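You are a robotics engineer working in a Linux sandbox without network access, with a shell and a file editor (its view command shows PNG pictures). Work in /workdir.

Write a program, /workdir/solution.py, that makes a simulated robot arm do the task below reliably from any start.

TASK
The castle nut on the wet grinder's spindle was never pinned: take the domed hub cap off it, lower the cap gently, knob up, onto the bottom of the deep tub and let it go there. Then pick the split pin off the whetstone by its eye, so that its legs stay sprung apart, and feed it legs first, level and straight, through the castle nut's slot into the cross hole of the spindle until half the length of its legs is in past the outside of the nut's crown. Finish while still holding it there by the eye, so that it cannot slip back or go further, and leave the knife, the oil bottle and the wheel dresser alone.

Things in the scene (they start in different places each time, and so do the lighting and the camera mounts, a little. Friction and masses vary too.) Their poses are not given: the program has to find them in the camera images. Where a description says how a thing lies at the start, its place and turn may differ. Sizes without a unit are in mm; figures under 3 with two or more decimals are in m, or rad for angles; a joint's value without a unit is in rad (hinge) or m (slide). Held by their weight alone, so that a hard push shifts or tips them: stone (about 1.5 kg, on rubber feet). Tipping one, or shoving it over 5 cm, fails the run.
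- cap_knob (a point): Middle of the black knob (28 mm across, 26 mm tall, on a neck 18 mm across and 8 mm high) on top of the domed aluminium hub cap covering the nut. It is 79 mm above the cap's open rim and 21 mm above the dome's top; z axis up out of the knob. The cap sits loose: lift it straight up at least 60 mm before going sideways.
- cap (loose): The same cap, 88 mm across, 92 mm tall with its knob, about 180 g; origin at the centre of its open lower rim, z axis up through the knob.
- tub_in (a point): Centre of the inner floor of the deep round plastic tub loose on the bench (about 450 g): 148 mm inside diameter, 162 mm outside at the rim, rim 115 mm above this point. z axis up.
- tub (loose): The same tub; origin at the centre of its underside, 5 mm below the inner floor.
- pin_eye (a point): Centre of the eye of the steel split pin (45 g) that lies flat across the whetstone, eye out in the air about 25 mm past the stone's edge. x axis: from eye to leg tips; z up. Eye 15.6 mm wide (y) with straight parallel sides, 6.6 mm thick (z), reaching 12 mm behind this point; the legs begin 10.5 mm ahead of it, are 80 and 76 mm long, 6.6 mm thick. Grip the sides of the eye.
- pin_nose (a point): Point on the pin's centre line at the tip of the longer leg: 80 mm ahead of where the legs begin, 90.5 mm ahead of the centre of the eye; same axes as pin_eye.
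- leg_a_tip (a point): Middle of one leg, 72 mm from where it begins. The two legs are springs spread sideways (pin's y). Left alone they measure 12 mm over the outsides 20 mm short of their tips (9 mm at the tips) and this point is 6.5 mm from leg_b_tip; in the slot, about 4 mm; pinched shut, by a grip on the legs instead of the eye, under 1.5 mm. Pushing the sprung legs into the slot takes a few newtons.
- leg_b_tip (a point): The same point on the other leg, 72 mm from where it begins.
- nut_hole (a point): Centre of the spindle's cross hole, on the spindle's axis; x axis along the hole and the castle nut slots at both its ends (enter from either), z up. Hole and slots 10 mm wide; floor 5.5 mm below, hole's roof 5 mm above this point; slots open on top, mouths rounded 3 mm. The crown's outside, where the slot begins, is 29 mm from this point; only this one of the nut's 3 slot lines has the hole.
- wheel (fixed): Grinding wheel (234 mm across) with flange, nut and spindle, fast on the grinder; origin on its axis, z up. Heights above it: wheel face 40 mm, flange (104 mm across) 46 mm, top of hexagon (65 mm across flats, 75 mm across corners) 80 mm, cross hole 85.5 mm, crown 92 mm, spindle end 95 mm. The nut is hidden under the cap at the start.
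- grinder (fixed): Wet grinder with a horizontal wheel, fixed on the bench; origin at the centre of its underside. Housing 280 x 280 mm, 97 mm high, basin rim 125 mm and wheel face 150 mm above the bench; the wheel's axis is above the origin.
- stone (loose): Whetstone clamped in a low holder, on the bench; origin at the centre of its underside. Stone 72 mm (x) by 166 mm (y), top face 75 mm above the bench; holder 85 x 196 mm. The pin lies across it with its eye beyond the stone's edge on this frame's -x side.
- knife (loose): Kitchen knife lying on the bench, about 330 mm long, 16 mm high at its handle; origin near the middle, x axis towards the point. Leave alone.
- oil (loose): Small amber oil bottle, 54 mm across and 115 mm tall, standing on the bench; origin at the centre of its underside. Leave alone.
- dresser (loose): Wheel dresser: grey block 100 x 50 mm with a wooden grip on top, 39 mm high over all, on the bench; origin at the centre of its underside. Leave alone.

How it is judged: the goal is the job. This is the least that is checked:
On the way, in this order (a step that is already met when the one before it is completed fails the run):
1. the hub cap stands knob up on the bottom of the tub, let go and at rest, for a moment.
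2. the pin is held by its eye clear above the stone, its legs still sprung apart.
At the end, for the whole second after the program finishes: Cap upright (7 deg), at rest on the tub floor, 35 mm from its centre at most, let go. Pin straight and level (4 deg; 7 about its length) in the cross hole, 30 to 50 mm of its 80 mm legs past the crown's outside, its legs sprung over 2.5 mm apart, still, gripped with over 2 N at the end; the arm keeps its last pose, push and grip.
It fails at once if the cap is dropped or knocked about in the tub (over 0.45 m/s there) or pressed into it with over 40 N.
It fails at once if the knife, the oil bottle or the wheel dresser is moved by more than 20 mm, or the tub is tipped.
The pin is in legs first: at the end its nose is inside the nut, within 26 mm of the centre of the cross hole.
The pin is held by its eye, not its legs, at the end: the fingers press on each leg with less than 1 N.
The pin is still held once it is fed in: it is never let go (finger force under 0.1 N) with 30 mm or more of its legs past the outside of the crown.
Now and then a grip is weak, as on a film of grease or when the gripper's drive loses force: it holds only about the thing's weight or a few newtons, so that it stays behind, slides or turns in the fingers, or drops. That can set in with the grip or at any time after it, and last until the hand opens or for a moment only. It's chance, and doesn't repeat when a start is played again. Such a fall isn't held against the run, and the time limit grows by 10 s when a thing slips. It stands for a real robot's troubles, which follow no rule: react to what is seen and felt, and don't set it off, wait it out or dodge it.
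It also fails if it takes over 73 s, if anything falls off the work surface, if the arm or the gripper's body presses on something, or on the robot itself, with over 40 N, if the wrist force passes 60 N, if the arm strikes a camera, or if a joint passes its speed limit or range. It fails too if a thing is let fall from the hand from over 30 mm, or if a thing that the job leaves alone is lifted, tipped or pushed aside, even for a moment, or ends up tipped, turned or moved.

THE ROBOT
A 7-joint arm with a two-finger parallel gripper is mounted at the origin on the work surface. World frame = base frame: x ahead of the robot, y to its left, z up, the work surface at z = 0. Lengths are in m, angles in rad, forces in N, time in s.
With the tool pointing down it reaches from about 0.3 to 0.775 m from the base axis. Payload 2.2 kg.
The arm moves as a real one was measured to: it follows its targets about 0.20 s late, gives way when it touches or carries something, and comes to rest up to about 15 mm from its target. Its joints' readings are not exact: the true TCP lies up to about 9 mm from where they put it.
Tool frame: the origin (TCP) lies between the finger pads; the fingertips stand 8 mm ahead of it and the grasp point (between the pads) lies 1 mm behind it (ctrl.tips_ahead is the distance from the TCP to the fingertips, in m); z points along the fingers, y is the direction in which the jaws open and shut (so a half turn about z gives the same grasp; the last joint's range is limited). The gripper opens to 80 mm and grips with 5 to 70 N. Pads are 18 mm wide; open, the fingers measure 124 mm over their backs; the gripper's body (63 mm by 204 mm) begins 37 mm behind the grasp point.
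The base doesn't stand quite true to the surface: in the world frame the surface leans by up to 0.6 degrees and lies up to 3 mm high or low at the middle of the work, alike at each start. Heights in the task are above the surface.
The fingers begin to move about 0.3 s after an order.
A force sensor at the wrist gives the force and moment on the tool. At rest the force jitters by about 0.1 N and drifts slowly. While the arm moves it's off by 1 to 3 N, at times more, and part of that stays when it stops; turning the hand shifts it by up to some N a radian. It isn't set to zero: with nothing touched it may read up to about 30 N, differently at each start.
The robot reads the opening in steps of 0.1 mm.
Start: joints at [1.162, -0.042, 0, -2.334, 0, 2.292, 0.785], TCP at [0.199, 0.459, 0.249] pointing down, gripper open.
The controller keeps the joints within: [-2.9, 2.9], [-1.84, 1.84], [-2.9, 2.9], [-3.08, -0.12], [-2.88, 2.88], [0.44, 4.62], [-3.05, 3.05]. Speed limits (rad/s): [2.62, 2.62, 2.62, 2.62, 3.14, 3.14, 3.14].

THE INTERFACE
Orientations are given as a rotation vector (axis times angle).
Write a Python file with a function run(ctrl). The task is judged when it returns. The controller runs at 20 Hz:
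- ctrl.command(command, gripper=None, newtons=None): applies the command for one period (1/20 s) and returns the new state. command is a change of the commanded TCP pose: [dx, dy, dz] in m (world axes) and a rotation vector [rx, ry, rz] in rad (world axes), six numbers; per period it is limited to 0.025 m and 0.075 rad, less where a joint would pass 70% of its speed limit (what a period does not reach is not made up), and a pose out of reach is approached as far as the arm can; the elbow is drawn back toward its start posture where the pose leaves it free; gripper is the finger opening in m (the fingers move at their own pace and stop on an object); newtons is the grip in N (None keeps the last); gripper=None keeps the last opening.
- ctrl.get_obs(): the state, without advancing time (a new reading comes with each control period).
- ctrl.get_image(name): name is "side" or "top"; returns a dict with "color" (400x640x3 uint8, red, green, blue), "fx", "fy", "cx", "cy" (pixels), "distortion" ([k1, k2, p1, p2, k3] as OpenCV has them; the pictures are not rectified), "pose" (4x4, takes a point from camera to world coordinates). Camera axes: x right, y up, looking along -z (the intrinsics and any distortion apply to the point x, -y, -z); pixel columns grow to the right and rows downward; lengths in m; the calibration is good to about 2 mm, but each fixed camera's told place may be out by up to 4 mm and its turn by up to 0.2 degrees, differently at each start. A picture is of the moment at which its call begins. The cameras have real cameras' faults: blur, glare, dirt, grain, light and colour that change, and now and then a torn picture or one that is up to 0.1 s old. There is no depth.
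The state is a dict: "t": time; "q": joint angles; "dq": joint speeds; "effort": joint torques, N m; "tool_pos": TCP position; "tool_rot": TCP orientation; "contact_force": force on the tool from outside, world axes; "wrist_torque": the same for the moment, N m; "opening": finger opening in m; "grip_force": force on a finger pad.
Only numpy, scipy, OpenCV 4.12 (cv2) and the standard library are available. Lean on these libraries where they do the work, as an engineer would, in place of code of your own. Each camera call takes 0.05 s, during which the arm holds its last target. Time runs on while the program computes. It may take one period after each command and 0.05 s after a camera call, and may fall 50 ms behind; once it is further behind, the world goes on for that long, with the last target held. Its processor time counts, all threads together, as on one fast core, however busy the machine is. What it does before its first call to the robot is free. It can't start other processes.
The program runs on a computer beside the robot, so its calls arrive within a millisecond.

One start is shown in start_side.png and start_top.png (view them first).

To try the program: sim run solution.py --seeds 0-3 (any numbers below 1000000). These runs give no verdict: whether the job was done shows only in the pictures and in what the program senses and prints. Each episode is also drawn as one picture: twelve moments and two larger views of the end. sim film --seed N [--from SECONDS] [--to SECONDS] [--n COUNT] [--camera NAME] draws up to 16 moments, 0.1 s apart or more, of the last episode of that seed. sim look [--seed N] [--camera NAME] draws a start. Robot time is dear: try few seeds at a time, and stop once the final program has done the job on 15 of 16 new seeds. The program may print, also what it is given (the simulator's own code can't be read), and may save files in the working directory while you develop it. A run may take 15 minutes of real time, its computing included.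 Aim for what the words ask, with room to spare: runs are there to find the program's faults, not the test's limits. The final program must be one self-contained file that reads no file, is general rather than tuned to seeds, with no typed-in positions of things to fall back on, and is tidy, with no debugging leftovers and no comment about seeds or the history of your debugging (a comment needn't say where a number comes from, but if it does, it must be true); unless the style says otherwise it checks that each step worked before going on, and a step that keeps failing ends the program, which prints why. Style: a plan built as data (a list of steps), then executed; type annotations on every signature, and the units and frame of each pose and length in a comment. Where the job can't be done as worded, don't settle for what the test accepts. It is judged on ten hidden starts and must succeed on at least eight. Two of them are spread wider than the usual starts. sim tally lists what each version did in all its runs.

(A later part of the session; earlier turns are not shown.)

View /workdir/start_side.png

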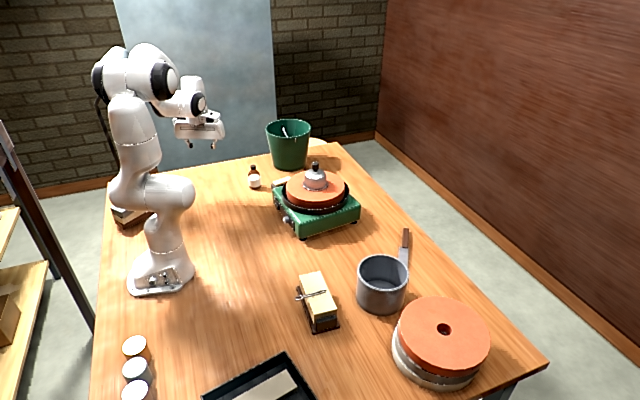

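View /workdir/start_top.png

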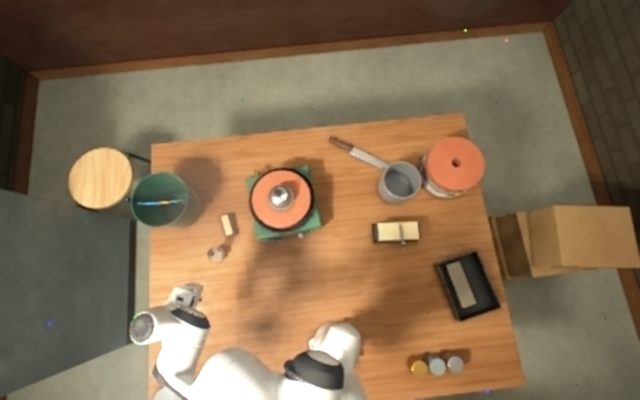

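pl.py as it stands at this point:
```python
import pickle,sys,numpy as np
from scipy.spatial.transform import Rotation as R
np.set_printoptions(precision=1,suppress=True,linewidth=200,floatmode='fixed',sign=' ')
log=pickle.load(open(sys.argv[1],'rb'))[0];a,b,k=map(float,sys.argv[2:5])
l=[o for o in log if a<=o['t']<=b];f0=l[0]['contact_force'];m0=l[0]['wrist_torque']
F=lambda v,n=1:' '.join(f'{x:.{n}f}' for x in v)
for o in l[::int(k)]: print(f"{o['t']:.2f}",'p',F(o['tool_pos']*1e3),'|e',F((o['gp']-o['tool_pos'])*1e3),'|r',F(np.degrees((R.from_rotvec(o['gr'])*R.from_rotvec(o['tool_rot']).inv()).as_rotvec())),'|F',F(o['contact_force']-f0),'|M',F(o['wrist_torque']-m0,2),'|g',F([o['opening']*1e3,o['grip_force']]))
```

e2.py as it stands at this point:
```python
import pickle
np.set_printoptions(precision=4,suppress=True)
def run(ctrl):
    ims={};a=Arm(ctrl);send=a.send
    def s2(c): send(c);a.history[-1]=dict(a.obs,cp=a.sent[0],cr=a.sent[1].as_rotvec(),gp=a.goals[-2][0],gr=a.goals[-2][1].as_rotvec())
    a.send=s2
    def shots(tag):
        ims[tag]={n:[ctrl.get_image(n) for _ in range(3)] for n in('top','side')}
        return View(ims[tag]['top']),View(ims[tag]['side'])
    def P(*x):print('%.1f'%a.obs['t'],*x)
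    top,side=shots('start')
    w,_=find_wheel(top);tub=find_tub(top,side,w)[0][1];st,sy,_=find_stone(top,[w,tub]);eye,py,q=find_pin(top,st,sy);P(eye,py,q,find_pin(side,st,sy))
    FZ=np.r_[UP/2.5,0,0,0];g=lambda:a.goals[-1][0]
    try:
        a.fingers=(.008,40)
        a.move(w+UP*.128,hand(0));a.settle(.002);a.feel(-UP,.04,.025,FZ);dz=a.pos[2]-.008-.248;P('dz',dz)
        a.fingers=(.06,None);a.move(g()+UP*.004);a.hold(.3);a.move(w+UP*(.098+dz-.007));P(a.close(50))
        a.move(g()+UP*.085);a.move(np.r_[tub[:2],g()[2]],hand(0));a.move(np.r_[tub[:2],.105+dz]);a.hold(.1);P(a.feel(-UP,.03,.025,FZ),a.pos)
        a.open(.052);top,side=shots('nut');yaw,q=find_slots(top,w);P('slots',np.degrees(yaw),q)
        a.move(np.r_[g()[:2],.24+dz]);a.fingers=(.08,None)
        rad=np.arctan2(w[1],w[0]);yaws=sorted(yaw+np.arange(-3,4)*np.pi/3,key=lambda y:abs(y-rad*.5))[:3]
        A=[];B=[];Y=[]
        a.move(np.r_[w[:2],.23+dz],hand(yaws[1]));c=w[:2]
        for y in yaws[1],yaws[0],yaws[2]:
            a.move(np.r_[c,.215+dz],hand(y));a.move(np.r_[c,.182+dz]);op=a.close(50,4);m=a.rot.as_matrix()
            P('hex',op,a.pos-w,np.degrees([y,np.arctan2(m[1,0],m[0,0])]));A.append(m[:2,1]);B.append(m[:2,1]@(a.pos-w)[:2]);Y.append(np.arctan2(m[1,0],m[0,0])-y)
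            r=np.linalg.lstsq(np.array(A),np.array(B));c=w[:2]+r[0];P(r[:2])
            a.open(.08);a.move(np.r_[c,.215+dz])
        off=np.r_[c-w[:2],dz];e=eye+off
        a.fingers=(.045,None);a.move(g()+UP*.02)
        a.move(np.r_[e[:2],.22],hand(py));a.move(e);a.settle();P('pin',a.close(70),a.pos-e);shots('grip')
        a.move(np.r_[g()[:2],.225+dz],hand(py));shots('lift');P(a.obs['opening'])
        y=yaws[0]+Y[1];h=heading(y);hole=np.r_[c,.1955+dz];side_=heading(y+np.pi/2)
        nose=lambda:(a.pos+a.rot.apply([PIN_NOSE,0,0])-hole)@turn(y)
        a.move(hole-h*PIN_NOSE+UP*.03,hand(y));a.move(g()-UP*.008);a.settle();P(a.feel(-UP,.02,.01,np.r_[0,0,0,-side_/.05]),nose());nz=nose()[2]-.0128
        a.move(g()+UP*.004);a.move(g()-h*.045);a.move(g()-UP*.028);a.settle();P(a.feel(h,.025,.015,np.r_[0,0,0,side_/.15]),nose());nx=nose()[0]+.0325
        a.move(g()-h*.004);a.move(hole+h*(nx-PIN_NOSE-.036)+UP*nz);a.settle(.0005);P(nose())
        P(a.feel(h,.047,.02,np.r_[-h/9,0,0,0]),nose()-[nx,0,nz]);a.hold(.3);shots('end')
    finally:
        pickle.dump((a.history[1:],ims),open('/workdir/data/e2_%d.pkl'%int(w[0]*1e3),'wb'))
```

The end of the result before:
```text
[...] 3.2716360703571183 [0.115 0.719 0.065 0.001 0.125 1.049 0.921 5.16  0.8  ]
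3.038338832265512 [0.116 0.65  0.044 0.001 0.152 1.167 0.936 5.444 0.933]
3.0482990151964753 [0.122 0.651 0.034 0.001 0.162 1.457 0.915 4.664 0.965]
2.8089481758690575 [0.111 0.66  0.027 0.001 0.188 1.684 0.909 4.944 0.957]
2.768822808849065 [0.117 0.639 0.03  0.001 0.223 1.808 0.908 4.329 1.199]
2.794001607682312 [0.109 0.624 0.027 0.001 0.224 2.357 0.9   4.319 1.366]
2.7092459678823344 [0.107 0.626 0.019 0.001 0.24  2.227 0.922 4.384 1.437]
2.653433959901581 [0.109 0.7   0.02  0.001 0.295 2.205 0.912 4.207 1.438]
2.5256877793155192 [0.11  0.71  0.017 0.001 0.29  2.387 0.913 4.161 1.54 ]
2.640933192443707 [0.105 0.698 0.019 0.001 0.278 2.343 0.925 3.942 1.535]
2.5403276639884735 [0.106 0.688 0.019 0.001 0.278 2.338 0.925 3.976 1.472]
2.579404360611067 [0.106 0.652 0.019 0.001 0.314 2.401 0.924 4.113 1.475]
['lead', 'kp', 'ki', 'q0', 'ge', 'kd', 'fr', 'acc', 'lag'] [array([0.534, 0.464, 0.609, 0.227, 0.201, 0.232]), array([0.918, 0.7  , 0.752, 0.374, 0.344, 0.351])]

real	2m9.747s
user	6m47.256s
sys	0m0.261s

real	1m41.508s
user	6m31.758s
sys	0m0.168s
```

```bash
cd /workdir; sed -i "s/^G = .*/G = dict(lead=0.125, kp=0.65, ki=0.04, q0=0.0013, ge=0.22, kd=2.0, fr=0.92, acc=4.5, lag=1.0)/" p2_arm.py
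python3 - <<'E'
s=open('e2.py').read().replace('goals[-2]','goals[-3]').replace('e2_','e3_')
a=s.index("        a.move(np.r_[w[:2],.23+dz]");b=s.index("    finally")
s=s[:a]+'''        c=w[:2]
        def yw(): m=a.rot.as_matrix();return np.arctan2(m[1,0],m[0,0])
        a.move(np.r_[c,.225+dz],hand(yaws[1]))
        for y in yaws[1],yaws[0]:
            a.move(np.r_[c,g()[2]],hand(y));P(a.feel(-UP,g()[2]-.203-dz,.04,FZ*.7));op=a.close(40,3);m=a.rot.as_matrix()
            P('crown',op,a.pos-w);A.append(m[:2,1]);B.append(m[:2,1]@(a.pos-w)[:2])
            r=np.linalg.lstsq(np.array(A),np.array(B));c=w[:2]+r[0];a.open(.08)
        P('c',c-w[:2])
        for d in -8,0,8:
            y=yaws[0]-np.pi/6;a.move(np.r_[c,g()[2]],hand(y+np.radians(d)));a.feel(-UP,g()[2]-.185-dz,.04,FZ*.7);op=a.close(15,3)
            P('flat',op,np.degrees(yw()-y),(a.pos[:2]-c)@heading(y+np.pi/2)[:2]);a.open(.08)
        off=np.r_[c-w[:2],dz];e=eye+off
        a.move(g()+UP*.05);a.fingers=(.04,None)
        a.move(np.r_[e[:2],.22],hand(py));a.move(e+heading(py)*.05+UP*.018);a.settle(.002);a.feel(-UP,.03,.02,FZ);e[2]=a.pos[2]-.008+.0033;P('stone dz',e[2]-eye[2])
        a.move(g()+UP*.006);a.move(e+UP*.011);a.move(e);a.settle();W=[]
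        for d in 0,-8,8,-4,4,0:
            a.move(np.r_[g()[:2],e[2]],hand(py+np.radians(d)));op=a.close(8);W.append((yw(),op));P('pin',d,op,np.degrees(yw()-py),(a.pos-e)@turn(py),a.obs['grip_force']);a.open(.026)
        y=(W[1][0]+W[2][0])/2+(W[1][1]-W[2][1])/.026;P(np.degrees(y-py))
        a.move(np.r_[g()[:2],e[2]],hand(y));a.settle();P(a.close(8),a.close(70),a.obs['grip_force'],a.pos-e);shots('grip')
        a.move(np.r_[g()[:2],.225+dz]);shots('lift');P(a.obs['opening'])
        y=yaws[0];h=heading(y);hole=np.r_[c,.1955+dz];side_=heading(y+np.pi/2)
        nose=lambda:(a.pos+a.rot.apply([PIN_NOSE,0,0])-hole)@turn(y)
        def put(*p): a.move(hole-h*PIN_NOSE+turn(y)@p,hand(y))
        put(-.045,0,.03);put(-.045,0,-.02);a.settle();z=a.wrench(3);P(a.feel(h,.025,.015,np.r_[0,0,0,side_/.8]),nose());nx=nose()[0]+.0325;d=a.wrench(3)-z;P(d[:3]@turn(y),d[3:]@turn(y))
        for s in 1,-1:
            put(nx-.04,0,-.02);put(nx-.04,s*.038,-.02);put(nx-.016,s*.038,-.02);a.settle();P(a.feel(-s*side_,.025,.012,np.r_[0,0,0,s*h/.2]),nose()-[nx,0,0]);put(nx-.04,s*.036,-.02)
        put(nx-.04,0,.025);put(nx-.005,0,.022);a.settle();P(a.feel(-UP,.016,.008,np.r_[UP/1.3,0,0,0]),nose());a.hold(.4);a.feel(UP,.008,.008,FZ*0);shots('end')
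'''+s[b:]
open('e3.py','w').write(s)
E
cat p0_head.py p1_vis.py p2_arm.py e3.py > dev.py; sim run dev.py --seeds 1-3
```

```text
seed 1: ran (64.08 s, 0.28 s of it while the program computed)
  peaks (forces smoothed over 0.04 s; joint_speed as a share of its limit): {'wrist_N': 10.91, 'joint_speed': 0.46}
  printed:
    0.0 [ 0.3503 -0.4304  0.0783] -0.3661786985904248 0.57076246 (array([ 0.3484, -0.434 ,  0.0783]), np.float64(-0.4261786985904248), np.float32(0.52388734))
    3.3 dz 0.0008829083077541156
    5.3 0.02673
    10.0 True [ 0.5278 -0.2253  0.0941]
    10.6 slots -1.2334492487919375 0.09067295703356461
    14.8 False
    15.6 crown 0.05778 [ 0.0066 -0.0046  0.0538]
    17.5 False
    18.3 crown 0.05778 [ 0.0068 -0.0019  0.0539]
    18.8 c [ 0.0082 -0.0019]
    20.9 flat 0.067365 -7.8309855078406905 0.00023280609493932296
    22.5 flat 0.064935 0.16116645004838062 0.00015523056875186347
    24.1 flat 0.0675 8.071744225254132 0.0001353448357139815
    29.9 stone dz 0.00694686744135771
    32.7 pin 0 0.017955 -0.04331040520972771 [ 0.0004  0.0009 -0.0004] 8.000274678342976
    34.2 pin -8 0.016605 -8.171912797243937 [0.001  0.0014 0.0005] 8.00018462308799
    35.9 pin 8 0.01944 7.954560975011034 [0.0013 0.0016 0.0003] 7.999796646181494
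    37.4 pin -4 0.016875 -3.8923259948051987 [0.0011 0.0009 0.0005] 8.000104210077552
    38.9 pin 4 0.018495 4.012258906909369 [0.0015 0.0016 0.0005] 7.99990069353953
    40.3 pin 0 0.017955 -0.1791787453962219 [0.002  0.0026 0.0003] 7.999955813284032
    40.7 -6.356119561869843
    42.5 0.01647 0.014985 69.9978278693743 [0.0024 0.0015 0.0002]
    43.8 0.014985
    49.6 True [-0.0321 -0.0013 -0.0221]
    49.6 [-3.4025  0.0297  0.183 ] [ 0.0172  0.6597 -0.0126]
    52.3 True [-0.0152  0.0343 -0.0199]
    57.0 True [-0.0158 -0.0209 -0.0203]
    61.1 True [-0.0043  0.0002  0.0101]
seed 2: ran (62.83 s, 0.33 s of it while the program computed)
  peaks (forces smoothed over 0.04 s; joint_speed as a share of its limit): {'wrist_N': 7.99, 'joint_speed': 0.48}
  printed:
    0.0 [ 0.4545 -0.3238  0.0783] -0.11701313720235687 0.426096 (array([ 0.4552, -0.3178,  0.0783]), np.float64(-0.11701313720235687), np.float32(0.48674527))
    3.9 dz 0.0026854368551586516
    5.9 0.027
    10.2 True [ 0.4235 -0.0674  0.0917]
    10.8 slots 28.264642620796597 0.08977840329364335
    14.4 False
    15.2 crown 0.05778 [0.0015 0.0015 0.0549]
    17.2 False
    17.9 crown 0.05805 [ 0.0037 -0.003   0.0551]
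    18.5 c [ 0.0065 -0.0016]
    20.5 flat 0.066015 -7.974351472531735 -0.00018646677543986693
    22.1 flat 0.06588 -0.0352181850714829 -0.0001513115423441036
    23.7 flat 0.069255 7.98021362006025 -9.028830096882099e-05
    28.9 stone dz 0.006214006038526246
    32.3 pin 0 0.015525 0.0419141574872393 [ 0.0003 -0.      0.0003] 7.996848374605179
    33.8 pin -8 0.016335 -8.12541477599315 [0.0006 0.0003 0.0004] 7.669695621002575
    35.5 pin 8 0.016605 8.039223699829865 [0.0011 0.0009 0.0004] 7.5999012173269875
    37.0 pin -4 0.015795 -3.8989127827236967 [0.0008 0.0001 0.0004] 7.85779595375061
    38.6 pin 4 0.01593 4.035281920695918 [0.0011 0.0007 0.0002] 7.810352738707582
    40.0 pin 0 0.015525 -0.13216110519986116 [0.0015 0.0014 0.0001] 7.964185327291489
    40.4 -0.6380901714867349
    42.2 0.015525 0.014580000000000001 69.97864902019501 [0.0018 0.0014 0.0001]
    43.5 0.014580000000000001
    48.6 True [-0.0278 -0.0008 -0.0212]
    48.6 [-4.3371  0.0622  0.7854] [0.0201 0.7761 0.0284]
    51.5 True [-0.0167  0.0267 -0.0202]
    55.4 True [-0.0159 -0.0287 -0.0205]
    59.8 True [-0.0003  0.0001  0.0109]
seed 3: ran (63.16 s, 0.26 s of it while the program computed)
  peaks (forces smoothed over 0.04 s; joint_speed as a share of its limit): {'wrist_N': 10.52, 'joint_speed': 0.52}
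  printed:
    0.0 [ 0.3748 -0.4368  0.0783] -0.004404080160252913 0.3785694 (array([ 0.3744, -0.4318,  0.0783]), np.float64(-0.024404080160252917), np.float32(0.46685892))
    3.6 dz 0.001557761913579092
    5.6 0.027
    10.0 True [ 0.4154 -0.1785  0.0928]
    10.6 slots 25.19329198016269 0.09018359634536996
    14.4 False
    15.1 crown 0.05778 [0.0026 0.0052 0.0538]
    17.1 False
    17.9 crown 0.057915 [0.0048 0.0015 0.0543]
    18.4 c [0.0067 0.0024]
    20.4 flat 0.06642 -7.9005815023651635 -2.9988627688962616e-05
    22.0 flat 0.065475 0.14559200489104068 -3.756751206643762e-05
    23.6 flat 0.06858 8.130238836122544 -6.27661660328026e-05
    29.1 stone dz 0.007011832477520782
    32.5 pin 0 0.015795 -0.06532812666065395 [ 0.0007  0.0004 -0.0002] 7.856655539944768
    34.0 pin -8 0.015795 -8.20749379682577 [ 0.0002 -0.0004  0.0005] 7.870034582738299
    35.7 pin 8 0.016875 8.028205157044749 [ 0.0007 -0.0001  0.0004] 7.511118206457468
    37.3 pin -4 0.015525 -3.9624327457064052 [ 0.0001 -0.0008  0.0005] 7.987675666809082
    38.8 pin 4 0.0162 3.9892677614427234 [ 0.0007 -0.0002  0.0004] 7.712441579733422
    40.2 pin 0 0.01566 -0.15285365818367375 [0.0014 0.0004 0.0003] 7.8728271325235255
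    40.7 -2.469622853510856
    42.4 0.015525 0.014445 69.91764485836029 [0.0017 0.0007 0.0002]
    43.7 0.014445
    49.3 True [-0.0262 -0.0003 -0.0214]
    49.3 [-3.0855  0.0775  0.5545] [-0.008   0.6257  0.0168]
    51.9 True [-0.0162  0.028  -0.0197]
    56.1 True [-0.0167 -0.027  -0.0202]
    60.2 True [ 0.0011 -0.0003  0.0121]
seed 1 drawn, picture: /workdir/pics/film_12_1.png
seed 2 drawn, picture: /workdir/pics/film_12_2.png
seed 3 drawn, picture: /workdir/pics/film_12_3.png
3 run
```

```bash
cd /workdir; ls data; python3 pl.py data/e3_517.pkl 46.5 52.4 2; python3 pl.py data/e3_517.pkl 58.6 62 1;python3 pl.py data/e3_452.pkl 60 62.6 2; python3 pl.py data/e3_452.pkl 8.6 11 2
```

```text
P.pkl
P2.pkl
e1_4527.pkl
e1_6389.pkl
e2_452.pkl
e3_452.pkl
e3_517.pkl
e3_638.pkl
s0.pkl
s1.pkl
s2.pkl
s3.pkl
s4.pkl
s5.pkl
46.51 p 400.2 102.6 223.7 |e 1.1 2.1 -0.1 |r 0.2 -0.1 0.1 |F 0.0 0.0 0.0 |M 0.00 0.00 0.00 |g 14.4 69.9
46.61 p 400.8 103.1 213.7 |e 0.5 1.6 1.1 |r 0.2 0.3 0.4 |F 0.8 0.5 -0.2 |M 0.04 -0.05 -0.01 |g 14.4 69.9
46.71 p 398.3 103.0 198.9 |e 3.0 1.7 3.2 |r 0.1 0.1 0.3 |F -0.6 0.7 -1.9 |M 0.06 0.02 -0.01 |g 14.4 69.9
46.81 p 397.1 101.6 186.4 |e 4.2 3.1 2.9 |r 0.3 -0.4 0.1 |F -0.1 0.9 -1.0 |M -0.01 0.07 -0.01 |g 14.4 69.9
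46.91 p 399.6 101.9 179.7 |e 1.7 2.8 0.9 |r 0.1 -0.1 0.4 |F 1.2 0.5 -1.8 |M 0.01 -0.08 -0.01 |g 14.4 69.9
47.01 p 399.5 103.0 176.4 |e 1.8 1.7 0.8 |r -0.1 -0.3 0.4 |F 0.2 0.5 -1.4 |M 0.02 0.02 -0.01 |g 14.4 69.9
47.11 p 399.0 103.9 175.8 |e 2.3 0.8 1.3 |r -0.1 -0.4 0.1 |F 0.4 0.5 -1.5 |M 0.04 0.01 -0.00 |g 14.4 69.9
47.21 p 399.4 104.1 176.2 |e 1.9 0.6 0.9 |r 0.0 -0.3 0.1 |F 0.9 0.3 -1.0 |M 0.02 -0.00 -0.01 |g 14.4 69.9
47.31 p 399.8 103.9 176.6 |e 1.5 0.8 0.4 |r -0.1 -0.2 0.3 |F 0.2 0.1 -1.0 |M 0.02 -0.02 -0.01 |g 14.4 69.9
47.41 p 399.9 103.7 176.7 |e 1.4 1.0 0.4 |r -0.1 -0.2 0.2 |F 0.4 0.5 -1.1 |M 0.01 -0.01 -0.01 |g 14.4 69.9
47.51 p 399.7 104.0 176.5 |e 1.6 0.7 0.5 |r -0.0 -0.3 0.1 |F 0.4 0.5 -1.1 |M 0.01 -0.01 -0.00 |g 14.4 69.9
47.61 p 399.7 104.4 176.6 |e 1.6 0.3 0.5 |r -0.1 -0.3 0.2 |F 0.3 0.2 -0.9 |M 0.03 -0.01 -0.01 |g 14.4 69.9
47.71 p 399.8 104.1 176.7 |e 1.5 0.6 0.3 |r -0.0 -0.2 0.1 |F 0.5 0.6 -0.8 |M 0.03 -0.01 -0.00 |g 14.4 69.9
47.81 p 399.9 103.6 176.8 |e 1.4 1.1 0.3 |r 0.0 -0.2 0.1 |F 0.4 0.1 -1.1 |M 0.01 -0.02 -0.00 |g 14.4 69.9
47.91 p 400.6 104.0 176.9 |e 1.4 1.0 0.1 |r 0.0 -0.2 0.2 |F 0.7 0.4 -1.0 |M -0.00 0.01 -0.01 |g 14.4 69.9
48.01 p 402.2 105.1 177.3 |e 1.2 0.5 -0.2 |r -0.0 -0.1 0.1 |F 0.3 0.6 -1.4 |M 0.04 -0.01 -0.01 |g 14.4 69.9
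48.11 p 403.5 105.7 177.2 |e 1.2 0.6 -0.1 |r -0.0 -0.1 0.1 |F -0.1 0.4 -0.8 |M 0.04 -0.00 -0.00 |g 14.4 69.9
48.21 p 404.8 105.7 176.8 |e 1.2 1.2 0.2 |r -0.0 -0.1 0.1 |F 0.8 0.5 -1.0 |M 0.01 -0.01 -0.01 |g 14.4 69.9
48.31 p 406.5 106.3 176.9 |e 1.0 1.3 0.2 |r -0.0 -0.1 0.1 |F 0.6 0.5 -1.2 |M 0.01 -0.00 -0.01 |g 14.4 69.9
48.41 p 408.0 107.4 177.0 |e 0.7 0.8 0.0 |r -0.0 -0.1 0.1 |F 0.8 0.6 -0.8 |M 0.03 -0.02 -0.01 |g 14.4 69.9
48.51 p 409.3 108.5 177.0 |e 0.9 0.4 0.1 |r -0.0 -0.0 0.1 |F 0.3 1.0 -1.0 |M 0.04 -0.00 0.00 |g 14.4 69.9
48.61 p 410.6 109.0 176.8 |e 0.9 0.5 0.2 |r -0.0 -0.0 0.1 |F 0.1 0.7 -1.1 |M 0.03 0.00 -0.00 |g 14.4 69.9
48.71 p 412.3 109.4 176.9 |e 0.6 0.7 0.1 |r -0.1 -0.0 0.1 |F -0.4 0.6 -0.7 |M 0.02 0.00 -0.01 |g 14.4 69.9
48.81 p 414.1 110.3 177.1 |e 0.1 0.5 -0.1 |r -0.1 0.1 0.1 |F 0.5 0.8 -0.8 |M 0.02 -0.01 -0.00 |g 14.4 69.9
48.91 p 415.5 111.4 177.1 |e 0.0 0.0 -0.1 |r -0.1 0.1 0.1 |F 0.6 0.5 -1.1 |M 0.03 -0.01 -0.01 |g 14.4 69.9
49.01 p 416.7 112.1 177.0 |e 0.2 -0.1 0.1 |r -0.1 0.0 0.0 |F 0.4 0.0 -1.1 |M 0.03 -0.00 -0.00 |g 14.4 69.9
49.11 p 418.1 112.5 176.9 |e 0.2 0.2 0.1 |r -0.1 0.0 0.1 |F -1.1 -0.3 -1.0 |M -0.13 0.32 0.00 |g 14.4 69.9
49.21 p 418.2 112.3 176.4 |e 1.4 1.0 0.6 |r -0.0 -0.2 0.0 |F -1.2 -0.8 -0.7 |M -0.14 0.40 0.01 |g 14.4 69.9
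49.31 p 418.4 112.5 176.1 |e 2.6 1.5 0.9 |r 0.0 -0.3 0.0 |F -3.3 -1.6 -0.0 |M -0.34 0.74 0.02 |g 14.4 69.9
49.41 p 418.4 112.5 175.9 |e -0.1 0.2 1.2 |r 0.1 -0.4 0.1 |F -2.8 -1.1 -0.2 |M -0.28 0.66 0.01 |g 14.4 69.9
49.51 p 417.6 111.8 175.8 |e -0.0 0.5 1.3 |r 0.1 -0.3 0.1 |F 0.7 1.0 -0.8 |M 0.05 -0.05 -0.01 |g 14.4 69.9
49.61 p 415.1 110.0 176.0 |e -0.2 1.1 1.0 |r 0.0 -0.0 0.2 |F 0.5 0.4 -0.4 |M 0.02 -0.03 -0.00 |g 14.4 69.9
49.71 p 412.1 108.3 176.6 |e 0.1 1.5 0.4 |r 0.1 -0.0 0.2 |F -0.1 0.0 -1.0 |M -0.01 0.04 -0.00 |g 14.4 69.9
49.81 p 411.6 108.8 177.7 |e -0.1 0.7 -0.6 |r 0.0 0.1 0.1 |F 0.9 -0.2 -0.6 |M 0.02 -0.05 -0.00 |g 14.4 69.9
49.91 p 410.9 111.1 177.8 |e 0.1 -0.6 -0.7 |r 0.0 0.1 -0.2 |F 0.5 -1.1 -0.6 |M -0.03 -0.05 0.01 |g 14.4 69.9
50.01 p 407.9 116.9 176.9 |e 0.8 -1.4 0.2 |r 0.1 -0.0 -0.0 |F 0.6 -0.3 -1.5 |M -0.05 -0.04 -0.00 |g 14.4 69.9
50.11 p 403.5 126.8 176.4 |e 1.1 -2.6 0.6 |r 0.2 -0.0 0.0 |F -0.6 -0.4 -1.6 |M 0.01 -0.01 -0.02 |g 14.4 69.9
50.21 p 399.1 137.2 177.0 |e 0.9 -3.3 0.0 |r 0.2 0.1 -0.3 |F -0.0 1.1 -0.7 |M 0.13 0.02 0.01 |g 14.4 69.9
50.31 p 396.0 142.6 177.6 |e 0.7 -1.6 -0.6 |r 0.2 0.1 -0.3 |F 0.0 1.4 -1.1 |M 0.14 0.04 -0.01 |g 14.4 69.9
50.41 p 395.0 142.7 177.6 |e 0.4 1.1 -0.5 |r 0.3 0.1 -0.1 |F 0.2 0.1 -0.7 |M 0.04 0.03 -0.00 |g 14.4 69.9
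50.51 p 395.1 142.1 177.5 |e 0.4 1.8 -0.4 |r 0.2 0.1 -0.0 |F 0.3 -0.2 -1.2 |M -0.01 0.02 -0.01 |g 14.4 69.9
50.61 p 397.6 144.5 178.2 |e 0.5 0.7 -1.2 |r 0.2 0.2 -0.2 |F -0.7 0.3 -0.9 |M -0.01 0.09 -0.00 |g 14.4 69.9
50.71 p 404.6 149.4 179.7 |e -0.2 -1.3 -2.7 |r -0.1 0.4 -0.1 |F 0.6 0.0 -0.8 |M 0.06 0.00 -0.00 |g 14.4 69.9
50.81 p 411.4 153.1 179.6 |e 0.1 -1.6 -2.6 |r -0.2 0.2 0.0 |F 1.0 1.2 -0.5 |M 0.09 -0.04 -0.01 |g 14.4 69.9
50.91 p 415.4 153.4 177.2 |e 0.7 0.3 -0.1 |r -0.1 -0.0 0.0 |F 0.0 0.8 -1.4 |M 0.05 -0.06 -0.00 |g 14.4 69.9
51.01 p 416.3 152.3 175.2 |e 0.8 1.8 1.8 |r -0.0 -0.3 0.2 |F 0.5 0.2 -1.4 |M -0.01 -0.01 -0.01 |g 14.4 69.9
51.11 p 417.3 153.1 176.1 |e -0.3 1.0 1.0 |r -0.1 -0.1 0.1 |F 0.2 0.2 -0.4 |M -0.00 -0.02 -0.01 |g 14.4 69.9
51.21 p 418.0 155.2 177.2 |e -1.0 -1.1 -0.1 |r -0.2 0.0 -0.0 |F 0.7 0.6 -0.7 |M 0.06 -0.04 -0.01 |g 14.4 69.9
51.31 p 417.8 155.6 177.2 |e -0.8 -1.5 -0.1 |r -0.1 0.0 0.0 |F 0.2 1.0 -1.6 |M 0.09 0.06 -0.01 |g 14.4 69.9
51.41 p 419.0 152.5 177.2 |e -1.5 0.5 -0.2 |r -0.1 0.0 0.3 |F 0.9 0.6 -0.7 |M 0.02 0.00 -0.02 |g 14.4 69.9
51.51 p 420.0 148.8 177.2 |e -2.0 3.1 -0.1 |r -0.1 0.0 0.4 |F 0.8 -0.1 -1.5 |M 0.00 0.01 0.00 |g 14.4 69.9
51.61 p 419.9 148.2 177.1 |e -1.3 2.6 0.0 |r -0.1 -0.0 0.2 |F 0.3 0.5 -1.4 |M 0.01 0.03 -0.00 |g 14.4 69.9
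51.71 p 419.5 149.3 177.1 |e -0.4 0.5 -0.1 |r -0.1 0.0 0.0 |F 0.4 0.9 -1.2 |M 0.07 0.01 -0.00 |g 14.4 69.9
51.81 p 419.9 148.2 177.3 |e -0.3 0.5 -0.2 |r -0.1 0.0 0.2 |F 0.5 0.5 -0.6 |M 0.09 0.04 0.01 |g 14.4 69.9
51.91 p 420.9 145.3 177.3 |e -0.8 2.3 -0.2 |r -0.1 0.0 0.3 |F -0.2 0.8 -0.7 |M 0.22 0.20 0.10 |g 14.4 69.9
52.01 p 421.0 144.9 177.3 |e 0.1 0.5 -0.2 |r -0.1 0.0 -0.0 |F -1.0 1.4 -0.7 |M 0.17 0.25 0.08 |g 14.4 69.9
52.11 p 420.1 144.8 176.9 |e -0.1 0.4 0.2 |r -0.1 -0.1 -0.1 |F 0.6 0.9 -0.7 |M 0.14 -0.02 0.04 |g 14.4 69.9
52.21 p 414.2 144.2 175.4 |e 0.5 0.3 1.7 |r 0.1 -0.3 -0.1 |F 0.9 -0.3 -1.1 |M 0.01 -0.06 -0.00 |g 14.4 69.9
52.31 p 405.5 144.2 174.6 |e 1.0 -0.7 2.4 |r 0.2 -0.3 -0.1 |F -0.0 0.5 -0.7 |M 0.04 0.03 -0.01 |g 14.4 69.9
58.61 p 444.3 124.1 219.0 |e -1.2 0.3 0.0 |r 0.2 0.1 -0.2 |F 0.0 0.0 0.0 |M 0.00 0.00 0.00 |g 14.4 69.9
58.66 p 444.2 124.0 219.1 |e -1.0 0.4 -0.1 |r 0.2 0.2 -0.2 |F -0.4 0.1 -0.3 |M 0.01 -0.00 0.01 |g 14.4 69.9
58.71 p 444.0 124.0 219.1 |e -0.8 0.4 -0.1 |r 0.2 0.1 -0.2 |F -0.7 0.0 -0.5 |M -0.01 0.02 0.01 |g 14.4 69.9
58.76 p 443.8 124.0 219.1 |e -0.6 0.4 -0.0 |r 0.2 0.1 -0.2 |F -0.5 0.2 -0.4 |M -0.00 0.02 0.00 |g 14.4 69.9
58.81 p 443.7 124.0 219.0 |e -0.5 0.4 0.1 |r 0.2 0.1 -0.2 |F -0.3 0.3 -0.4 |M -0.00 0.01 0.01 |g 14.4 69.9
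58.86 p 443.7 123.9 219.0 |e -0.5 0.4 0.1 |r 0.2 0.1 -0.2 |F -0.2 0.5 -0.2 |M -0.00 -0.00 0.01 |g 14.4 69.9
58.91 p 443.5 123.9 218.8 |e -0.3 0.5 -0.1 |r 0.2 0.1 -0.2 |F -0.2 -0.1 -0.2 |M 0.01 -0.00 0.01 |g 14.4 69.9
58.96 p 443.1 123.8 218.5 |e 0.0 0.6 -0.2 |r 0.2 0.1 -0.2 |F -0.4 0.2 -0.1 |M 0.01 -0.00 0.01 |g 14.4 69.9
59.01 p 442.8 123.7 218.1 |e 0.4 0.7 -0.2 |r 0.3 0.0 -0.2 |F -0.1 0.2 -0.2 |M 0.00 -0.00 0.01 |g 14.4 69.9
59.06 p 442.4 123.6 217.6 |e 0.8 0.8 -0.2 |r 0.3 -0.0 -0.2 |F -0.1 0.2 -0.0 |M -0.01 0.01 0.00 |g 14.4 69.9
59.11 p 442.3 123.5 217.1 |e 0.9 0.9 -0.1 |r 0.3 -0.1 -0.2 |F 0.3 0.3 -0.3 |M 0.01 0.01 0.00 |g 14.4 69.9
59.16 p 442.4 123.5 216.6 |e 0.7 0.9 0.1 |r 0.3 -0.1 -0.2 |F -0.3 0.2 -0.3 |M 0.01 -0.00 0.01 |g 14.4 69.9
59.21 p 442.6 123.5 216.1 |e 0.5 0.9 0.2 |r 0.3 -0.1 -0.2 |F 0.2 -0.3 -0.2 |M 0.00 -0.01 0.01 |g 14.4 69.9
59.26 p 442.8 123.5 215.6 |e 0.4 0.9 0.3 |r 0.3 -0.1 -0.2 |F 0.3 0.2 -0.0 |M 0.01 -0.01 0.01 |g 14.4 69.9
59.31 p 442.8 123.4 215.1 |e 0.4 1.0 0.4 |r 0.3 -0.1 -0.2 |F 0.1 -0.0 -0.3 |M 0.01 -0.01 -0.00 |g 14.4 69.9
59.36 p 442.7 123.4 214.6 |e 0.5 1.0 0.4 |r 0.3 -0.1 -0.2 |F -0.0 -0.3 -0.3 |M -0.00 0.00 0.01 |g 14.4 69.9
59.41 p 442.7 123.4 214.3 |e 0.5 1.0 0.4 |r 0.3 -0.1 -0.2 |F -0.2 -0.2 -0.2 |M -0.01 0.00 0.00 |g 14.4 69.9
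59.46 p 442.7 123.4 214.0 |e 0.5 1.0 0.3 |r 0.3 -0.1 -0.2 |F -0.4 -0.2 -0.2 |M -0.00 -0.00 0.01 |g 14.4 69.9
59.51 p 442.8 123.5 213.7 |e 0.4 0.9 0.2 |r 0.2 -0.1 -0.2 |F 0.0 -0.2 0.1 |M 0.01 -0.01 0.01 |g 14.4 69.9
59.56 p 442.9 123.6 213.3 |e 0.3 0.8 0.1 |r 0.2 -0.1 -0.2 |F -0.2 0.2 0.0 |M -0.00 -0.01 0.01 |g 14.4 69.9
59.61 p 442.8 123.6 212.9 |e 0.4 0.8 0.1 |r 0.2 -0.1 -0.2 |F 0.2 0.0 0.1 |M 0.01 -0.01 0.01 |g 14.4 69.9
59.66 p 442.7 123.5 212.5 |e 0.5 0.9 0.2 |r 0.2 -0.1 -0.2 |F 0.1 0.1 0.3 |M 0.00 0.00 -0.00 |g 14.4 69.9
59.71 p 442.6 123.5 212.0 |e 0.5 0.9 0.3 |r 0.2 -0.1 -0.2 |F -0.2 0.4 0.2 |M 0.01 -0.00 0.01 |g 14.4 69.9
59.76 p 442.7 123.5 211.6 |e 0.5 0.9 0.3 |r 0.2 -0.1 -0.2 |F -0.5 0.3 -0.2 |M -0.01 0.01 0.01 |g 14.4 69.9
59.81 p 442.9 123.5 211.2 |e 0.3 0.8 0.2 |r 0.2 -0.1 -0.2 |F 0.1 0.3 -0.1 |M -0.00 -0.00 0.01 |g 14.4 69.9
59.86 p 443.0 123.6 210.9 |e 0.2 0.8 0.2 |r 0.2 -0.1 -0.2 |F -0.3 0.2 -0.2 |M 0.00 -0.01 0.01 |g 14.4 69.9
59.91 p 442.9 123.6 210.5 |e 0.2 0.7 0.2 |r 0.2 -0.1 -0.2 |F -0.3 0.6 0.2 |M 0.00 -0.01 0.01 |g 14.4 69.9
59.96 p 442.9 123.7 210.1 |e 0.3 0.7 0.2 |r 0.2 -0.1 -0.2 |F -0.2 0.6 0.2 |M 0.01 -0.03 0.01 |g 14.4 69.9
60.01 p 442.9 123.7 209.8 |e 0.3 0.7 0.0 |r 0.2 -0.1 -0.2 |F -0.4 0.0 0.5 |M 0.01 -0.01 0.01 |g 14.4 69.9
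60.06 p 443.0 123.8 209.6 |e 0.2 0.6 -0.2 |r 0.2 -0.0 -0.2 |F -0.3 -0.0 0.6 |M 0.01 -0.01 0.01 |g 14.4 69.9
60.11 p 443.2 123.8 209.4 |e 0.0 0.6 -0.4 |r 0.2 0.0 -0.2 |F -0.1 0.3 0.5 |M 0.01 -0.03 0.01 |g 14.4 69.9
60.16 p 443.2 123.9 209.2 |e -0.1 0.5 -0.6 |r 0.1 0.0 -0.2 |F -0.1 0.4 0.9 |M 0.02 -0.04 0.01 |g 14.4 69.9
60.21 p 443.2 123.9 209.0 |e -0.1 0.5 0.3 |r 0.1 0.0 -0.2 |F 0.1 0.5 0.8 |M 0.03 -0.06 0.01 |g 14.4 69.9
60.26 p 443.2 123.9 208.7 |e -0.0 0.5 0.5 |r 0.1 0.0 -0.2 |F -0.1 0.4 0.6 |M 0.04 -0.09 0.01 |g 14.4 69.9
60.31 p 443.2 123.9 208.7 |e -0.0 0.5 0.5 |r 0.1 0.0 -0.2 |F -0.2 0.0 1.1 |M 0.03 -0.07 0.00 |g 14.4 69.9
60.36 p 443.2 123.9 208.7 |e -0.0 0.4 0.5 |r 0.1 0.0 -0.2 |F -0.1 0.1 0.9 |M 0.02 -0.05 0.01 |g 14.4 69.9
60.41 p 443.2 123.9 208.7 |e -0.0 0.4 0.5 |r 0.1 0.0 -0.2 |F -0.2 0.2 0.8 |M 0.03 -0.07 0.00 |g 14.4 69.9
60.46 p 443.2 123.9 208.7 |e -0.0 0.5 0.5 |r 0.1 0.0 -0.2 |F -0.1 0.2 0.9 |M 0.04 -0.08 -0.00 |g 14.4 69.9
60.51 p 443.2 123.9 208.7 |e -0.0 0.5 0.5 |r 0.1 0.0 -0.2 |F -0.0 0.1 0.7 |M 0.04 -0.09 0.01 |g 14.4 69.9
60.56 p 443.2 123.9 208.7 |e -0.0 0.5 0.5 |r 0.1 0.0 -0.2 |F -0.1 0.3 1.0 |M 0.05 -0.09 0.00 |g 14.4 69.9
60.61 p 443.2 123.9 208.7 |e -0.0 0.5 0.5 |r 0.1 0.0 -0.2 |F 0.1 0.3 1.0 |M 0.04 -0.08 0.00 |g 14.4 69.9
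60.66 p 443.2 124.0 208.7 |e -0.0 0.4 0.5 |r 0.1 0.0 -0.2 |F -0.0 0.2 0.6 |M 0.03 -0.08 -0.00 |g 14.4 69.9
60.71 p 443.3 124.0 209.0 |e -0.1 0.4 0.6 |r 0.1 0.1 -0.2 |F -0.2 -0.1 0.2 |M 0.01 -0.04 0.01 |g 14.4 69.9
60.76 p 443.5 124.0 209.6 |e -0.3 0.4 0.4 |r 0.1 0.1 -0.2 |F 0.3 0.2 0.2 |M 0.01 -0.01 0.01 |g 14.4 69.9
60.81 p 443.6 124.0 210.2 |e -0.4 0.4 0.2 |r 0.1 0.2 -0.2 |F -0.1 0.2 -0.2 |M 0.00 0.00 0.01 |g 14.4 69.9
60.86 p 443.6 124.0 210.8 |e -0.4 0.4 0.1 |r 0.1 0.2 -0.2 |F -0.4 0.1 0.0 |M -0.01 0.00 0.01 |g 14.4 69.9
60.91 p 443.6 124.0 211.2 |e -0.4 0.4 0.0 |r 0.1 0.1 -0.2 |F 0.1 -0.1 0.4 |M -0.00 0.00 0.00 |g 14.4 69.9
60.96 p 443.6 124.0 211.6 |e -0.4 0.3 0.1 |r 0.1 0.1 -0.2 |F -0.2 0.1 0.4 |M -0.01 0.01 0.00 |g 14.4 69.9
61.01 p 443.8 124.1 211.9 |e -0.6 0.3 0.2 |r 0.1 0.1 -0.2 |F -0.0 0.5 -0.3 |M 0.00 0.00 0.01 |g 14.4 69.9
61.06 p 443.9 124.2 212.1 |e -0.8 0.2 0.3 |r 0.1 0.1 -0.2 |F 0.0 0.3 0.0 |M 0.01 -0.01 0.01 |g 14.4 69.9
61.11 p 444.0 124.2 212.4 |e -0.9 0.2 0.4 |r 0.1 0.2 -0.2 |F -0.2 0.1 0.4 |M 0.00 -0.02 0.01 |g 14.4 69.9
61.16 p 444.0 124.2 212.7 |e -0.8 0.2 0.5 |r 0.1 0.1 -0.1 |F -0.6 -0.0 -0.0 |M -0.01 0.00 0.01 |g 14.4 69.9
61.21 p 443.8 124.1 213.1 |e -0.6 0.2 0.5 |r 0.1 0.1 -0.1 |F -0.3 -0.1 -0.3 |M -0.01 0.01 0.01 |g 14.4 69.9
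61.26 p 443.7 124.1 213.6 |e -0.5 0.3 0.4 |r 0.1 0.1 -0.1 |F -0.4 -0.5 -0.1 |M -0.01 0.02 0.00 |g 14.4 69.9
61.31 p 443.7 124.2 214.1 |e -0.5 0.2 0.3 |r 0.1 0.1 -0.1 |F -0.1 0.3 0.1 |M -0.00 0.01 0.01 |g 14.4 69.9
61.36 p 443.9 124.2 214.7 |e -0.7 0.1 0.1 |r 0.1 0.1 -0.1 |F -0.2 -0.1 0.1 |M -0.00 -0.00 0.01 |g 14.4 69.9
61.41 p 444.0 124.3 215.2 |e -0.8 0.1 0.1 |r 0.1 0.2 -0.1 |F 0.1 0.2 0.0 |M 0.00 -0.01 0.01 |g 14.4 69.9
61.46 p 443.9 124.3 215.5 |e -0.8 0.1 0.1 |r 0.1 0.2 -0.1 |F 0.2 0.1 0.1 |M 0.00 -0.01 0.01 |g 14.4 69.9
61.51 p 443.7 124.2 215.8 |e -0.6 0.2 0.2 |r 0.1 0.1 -0.1 |F 0.2 0.0 0.1 |M -0.00 0.01 0.01 |g 14.4 69.9
61.56 p 443.6 124.0 216.1 |e -0.4 0.4 0.4 |r 0.1 0.0 -0.0 |F -0.2 -0.3 0.2 |M -0.00 0.01 0.00 |g 14.4 69.9
60.02 p 365.2 223.8 213.2 |e 0.7 0.1 0.4 |r -0.1 -0.2 0.2 |F 0.0 0.0 0.0 |M 0.00 0.00 0.00 |g 15.0 70.0
60.12 p 365.3 223.9 212.5 |e 0.6 0.1 0.3 |r -0.1 -0.2 0.2 |F -0.2 -0.2 -0.2 |M -0.00 0.01 0.00 |g 15.0 70.0
60.23 p 365.7 224.2 211.9 |e 0.2 -0.2 0.1 |r -0.1 -0.1 0.2 |F -0.1 -0.4 0.1 |M 0.00 -0.01 0.01 |g 15.0 70.0
60.33 p 365.7 224.1 211.1 |e 0.2 -0.2 0.1 |r -0.1 -0.2 0.2 |F 0.3 -0.3 0.0 |M -0.01 -0.00 0.00 |g 15.0 70.0
60.42 p 365.5 224.1 210.1 |e 0.4 -0.1 0.2 |r -0.1 -0.2 0.2 |F -0.1 -0.3 -0.5 |M -0.01 0.00 0.01 |g 15.0 70.0
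60.52 p 365.6 224.1 209.3 |e 0.3 -0.1 0.3 |r -0.1 -0.1 0.2 |F -0.1 -0.6 0.1 |M -0.00 -0.00 0.01 |g 15.0 70.0
60.62 p 365.5 224.0 208.7 |e 0.4 -0.1 0.1 |r -0.1 -0.1 0.1 |F -0.1 -0.2 0.2 |M -0.01 -0.02 0.01 |g 15.0 70.0
60.73 p 365.7 224.1 208.3 |e 0.2 -0.1 -0.3 |r -0.1 -0.1 0.1 |F -0.0 -0.1 0.8 |M -0.01 -0.01 0.01 |g 15.0 70.0
60.83 p 366.0 224.2 207.8 |e -0.0 -0.3 -0.6 |r -0.1 0.0 0.1 |F -0.2 -0.2 1.0 |M -0.00 -0.02 0.01 |g 15.0 70.0
60.92 p 365.9 224.2 207.1 |e -0.0 -0.2 -0.7 |r -0.1 0.0 0.1 |F 0.1 0.1 1.4 |M -0.01 -0.08 0.01 |g 15.0 70.0
61.02 p 366.0 224.2 206.6 |e -0.1 -0.3 -1.0 |r -0.1 0.0 0.1 |F -0.1 -0.1 1.5 |M -0.02 -0.05 0.01 |g 15.0 70.0
61.12 p 366.2 224.3 206.2 |e -0.3 -0.4 0.2 |r -0.2 0.1 0.1 |F -0.4 -0.1 1.9 |M -0.02 -0.06 -0.00 |g 15.0 70.0
61.23 p 366.2 224.3 205.9 |e -0.3 -0.3 0.5 |r -0.2 0.1 0.1 |F 0.0 0.0 2.1 |M -0.02 -0.15 0.01 |g 15.0 70.0
61.33 p 366.2 224.3 205.9 |e -0.3 -0.3 0.5 |r -0.2 0.1 0.1 |F 0.1 -0.4 1.9 |M -0.04 -0.11 0.00 |g 15.0 70.0
61.42 p 366.2 224.3 205.9 |e -0.3 -0.3 0.5 |r -0.2 0.1 0.1 |F 0.0 -0.1 2.0 |M -0.03 -0.12 -0.01 |g 15.0 70.0
61.52 p 366.3 224.3 206.0 |e -0.4 -0.4 0.4 |r -0.2 0.1 0.1 |F -0.5 -0.3 1.8 |M -0.03 -0.05 -0.01 |g 15.0 70.0
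61.62 p 366.5 224.5 206.7 |e -0.6 -0.6 0.1 |r -0.2 0.1 0.1 |F -0.4 -0.2 1.2 |M -0.03 -0.04 0.00 |g 15.0 70.0
61.73 p 366.7 224.6 208.3 |e -0.8 -0.7 -0.7 |r -0.2 0.1 0.1 |F 0.5 -0.4 0.7 |M -0.01 -0.03 0.01 |g 15.0 70.0
61.83 p 366.4 224.4 208.9 |e -0.5 -0.5 -0.4 |r -0.1 0.1 0.1 |F 0.3 -0.2 0.3 |M -0.02 0.01 0.01 |g 15.0 70.0
61.92 p 366.3 224.4 208.9 |e -0.4 -0.4 0.3 |r -0.1 0.1 0.1 |F 0.1 -0.1 0.4 |M -0.01 -0.01 0.01 |g 15.0 70.0
62.02 p 366.3 224.4 209.4 |e -0.4 -0.4 0.7 |r -0.1 0.0 0.1 |F 0.4 -0.4 0.2 |M -0.01 0.01 0.01 |g 15.0 70.0
62.12 p 366.3 224.4 210.5 |e -0.4 -0.4 0.4 |r -0.1 0.0 0.1 |F 0.6 -0.4 0.2 |M -0.01 0.01 0.01 |g 15.0 70.0
62.23 p 366.3 224.4 211.6 |e -0.4 -0.5 0.1 |r -0.1 0.0 0.1 |F 0.6 -0.1 0.1 |M 0.00 -0.01 0.02 |g 15.0 70.0
62.33 p 366.2 224.3 212.2 |e -0.3 -0.4 0.2 |r -0.1 0.0 0.1 |F 0.2 -0.0 0.2 |M -0.01 0.00 0.01 |g 15.0 70.0
62.42 p 366.0 224.2 212.8 |e -0.1 -0.2 0.5 |r -0.1 -0.0 0.1 |F 0.4 -0.1 -0.4 |M -0.00 0.01 0.01 |g 15.0 70.0
8.62 p 526.0 -225.1 241.6 |e 1.5 -3.0 8.4 |r -0.0 -0.2 -0.2 |F 0.0 0.0 0.0 |M 0.00 0.00 0.00 |g 26.7 50.0
8.72 p 527.1 -223.9 208.2 |e 0.5 -4.2 7.9 |r -0.0 0.1 -0.3 |F 0.2 -1.9 -0.4 |M 0.04 -0.09 -0.00 |g 26.7 50.0
8.82 p 525.1 -224.1 174.3 |e 2.5 -4.0 8.0 |r -0.1 -0.1 -0.3 |F 0.3 -3.2 -1.2 |M 0.02 -0.02 -0.01 |g 26.7 50.0
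8.93 p 523.1 -225.3 144.5 |e 4.4 -2.8 7.6 |r -0.1 -0.5 -0.2 |F -2.6 -1.5 -2.6 |M -0.03 0.06 -0.00 |g 26.7 50.0
9.03 p 524.2 -225.3 122.6 |e 3.3 -2.8 6.2 |r 0.0 -0.3 -0.2 |F -0.5 -3.0 -2.1 |M -0.05 -0.10 -0.00 |g 26.7 50.0
9.12 p 524.2 -223.9 109.0 |e 3.4 -4.2 4.7 |r -0.1 -0.5 -0.3 |F -1.0 -1.1 -0.9 |M 0.04 -0.03 -0.01 |g 26.7 50.0
9.22 p 524.5 -224.4 104.0 |e 3.0 -3.7 3.0 |r -0.2 -0.7 -0.3 |F -0.1 -1.2 -0.9 |M 0.03 0.01 0.00 |g 26.7 50.0
9.32 p 526.6 -226.5 104.7 |e 1.0 -1.6 1.1 |r -0.1 -0.2 -0.1 |F -0.4 -2.0 0.3 |M -0.08 -0.11 0.00 |g 26.7 50.0
9.43 p 527.0 -226.7 104.7 |e 0.5 -1.4 1.2 |r -0.2 -0.0 -0.0 |F -0.7 -1.9 0.4 |M -0.07 -0.03 -0.00 |g 26.7 50.0
9.53 p 526.6 -225.2 102.0 |e 1.0 -2.9 1.4 |r -0.5 -0.2 -0.1 |F -1.2 -1.4 -0.4 |M 0.03 0.02 0.00 |g 26.7 50.0
9.62 p 527.0 -224.9 99.7 |e 0.5 -3.2 1.2 |r -0.5 -0.1 -0.1 |F -0.6 -1.7 0.5 |M 0.03 -0.04 0.00 |g 26.7 50.0
9.72 p 527.2 -226.0 97.7 |e 0.4 -2.1 0.6 |r -0.3 0.1 -0.1 |F -0.1 -2.1 0.1 |M -0.05 -0.06 -0.00 |g 26.7 50.0
9.82 p 526.2 -226.1 95.4 |e 1.4 -2.0 0.5 |r -0.4 -0.1 0.0 |F -0.6 -1.8 0.5 |M -0.04 0.02 -0.01 |g 26.7 50.0
9.93 p 527.1 -225.5 94.3 |e 0.4 -2.6 -0.9 |r -0.3 0.0 0.0 |F -1.2 -1.6 1.8 |M -0.07 0.07 -0.02 |g 26.7 50.0
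10.03 p 528.2 -225.3 94.0 |e -0.7 -2.8 0.1 |r -0.1 0.2 -0.0 |F -1.2 -1.0 5.4 |M -0.01 0.16 -0.03 |g 26.7 50.0
10.12 p 528.3 -225.6 93.9 |e -0.8 -2.5 0.2 |r -0.2 0.3 -0.1 |F -1.1 -0.4 8.0 |M 0.12 0.16 -0.02 |g 26.7 50.0
10.22 p 528.4 -226.3 94.0 |e -0.9 -1.8 0.2 |r -0.3 0.3 -0.1 |F -0.7 -0.6 7.5 |M 0.14 0.11 -0.02 |g 26.7 50.0
10.32 p 528.3 -226.6 93.7 |e -0.8 -1.5 0.4 |r -0.3 0.3 -0.2 |F -0.1 -1.7 2.8 |M 0.12 -0.03 -0.00 |g 28.9 0.2
10.43 p 526.9 -227.1 91.1 |e 0.6 -1.0 3.1 |r -0.4 0.1 -0.2 |F -0.6 -1.8 2.6 |M 0.01 -0.02 0.01 |g 37.5 0.0
10.53 p 526.1 -227.8 88.8 |e 1.4 -0.3 5.4 |r -0.4 -0.1 -0.2 |F -0.4 -1.9 4.0 |M -0.11 -0.06 -0.01 |g 47.4 0.0
10.93 p 526.4 -228.0 88.7 |e 1.2 -0.0 5.4 |r -0.3 -0.0 -0.1 |F -0.8 -1.4 4.0 |M -0.09 0.03 -0.03 |g 52.0 0.0
```

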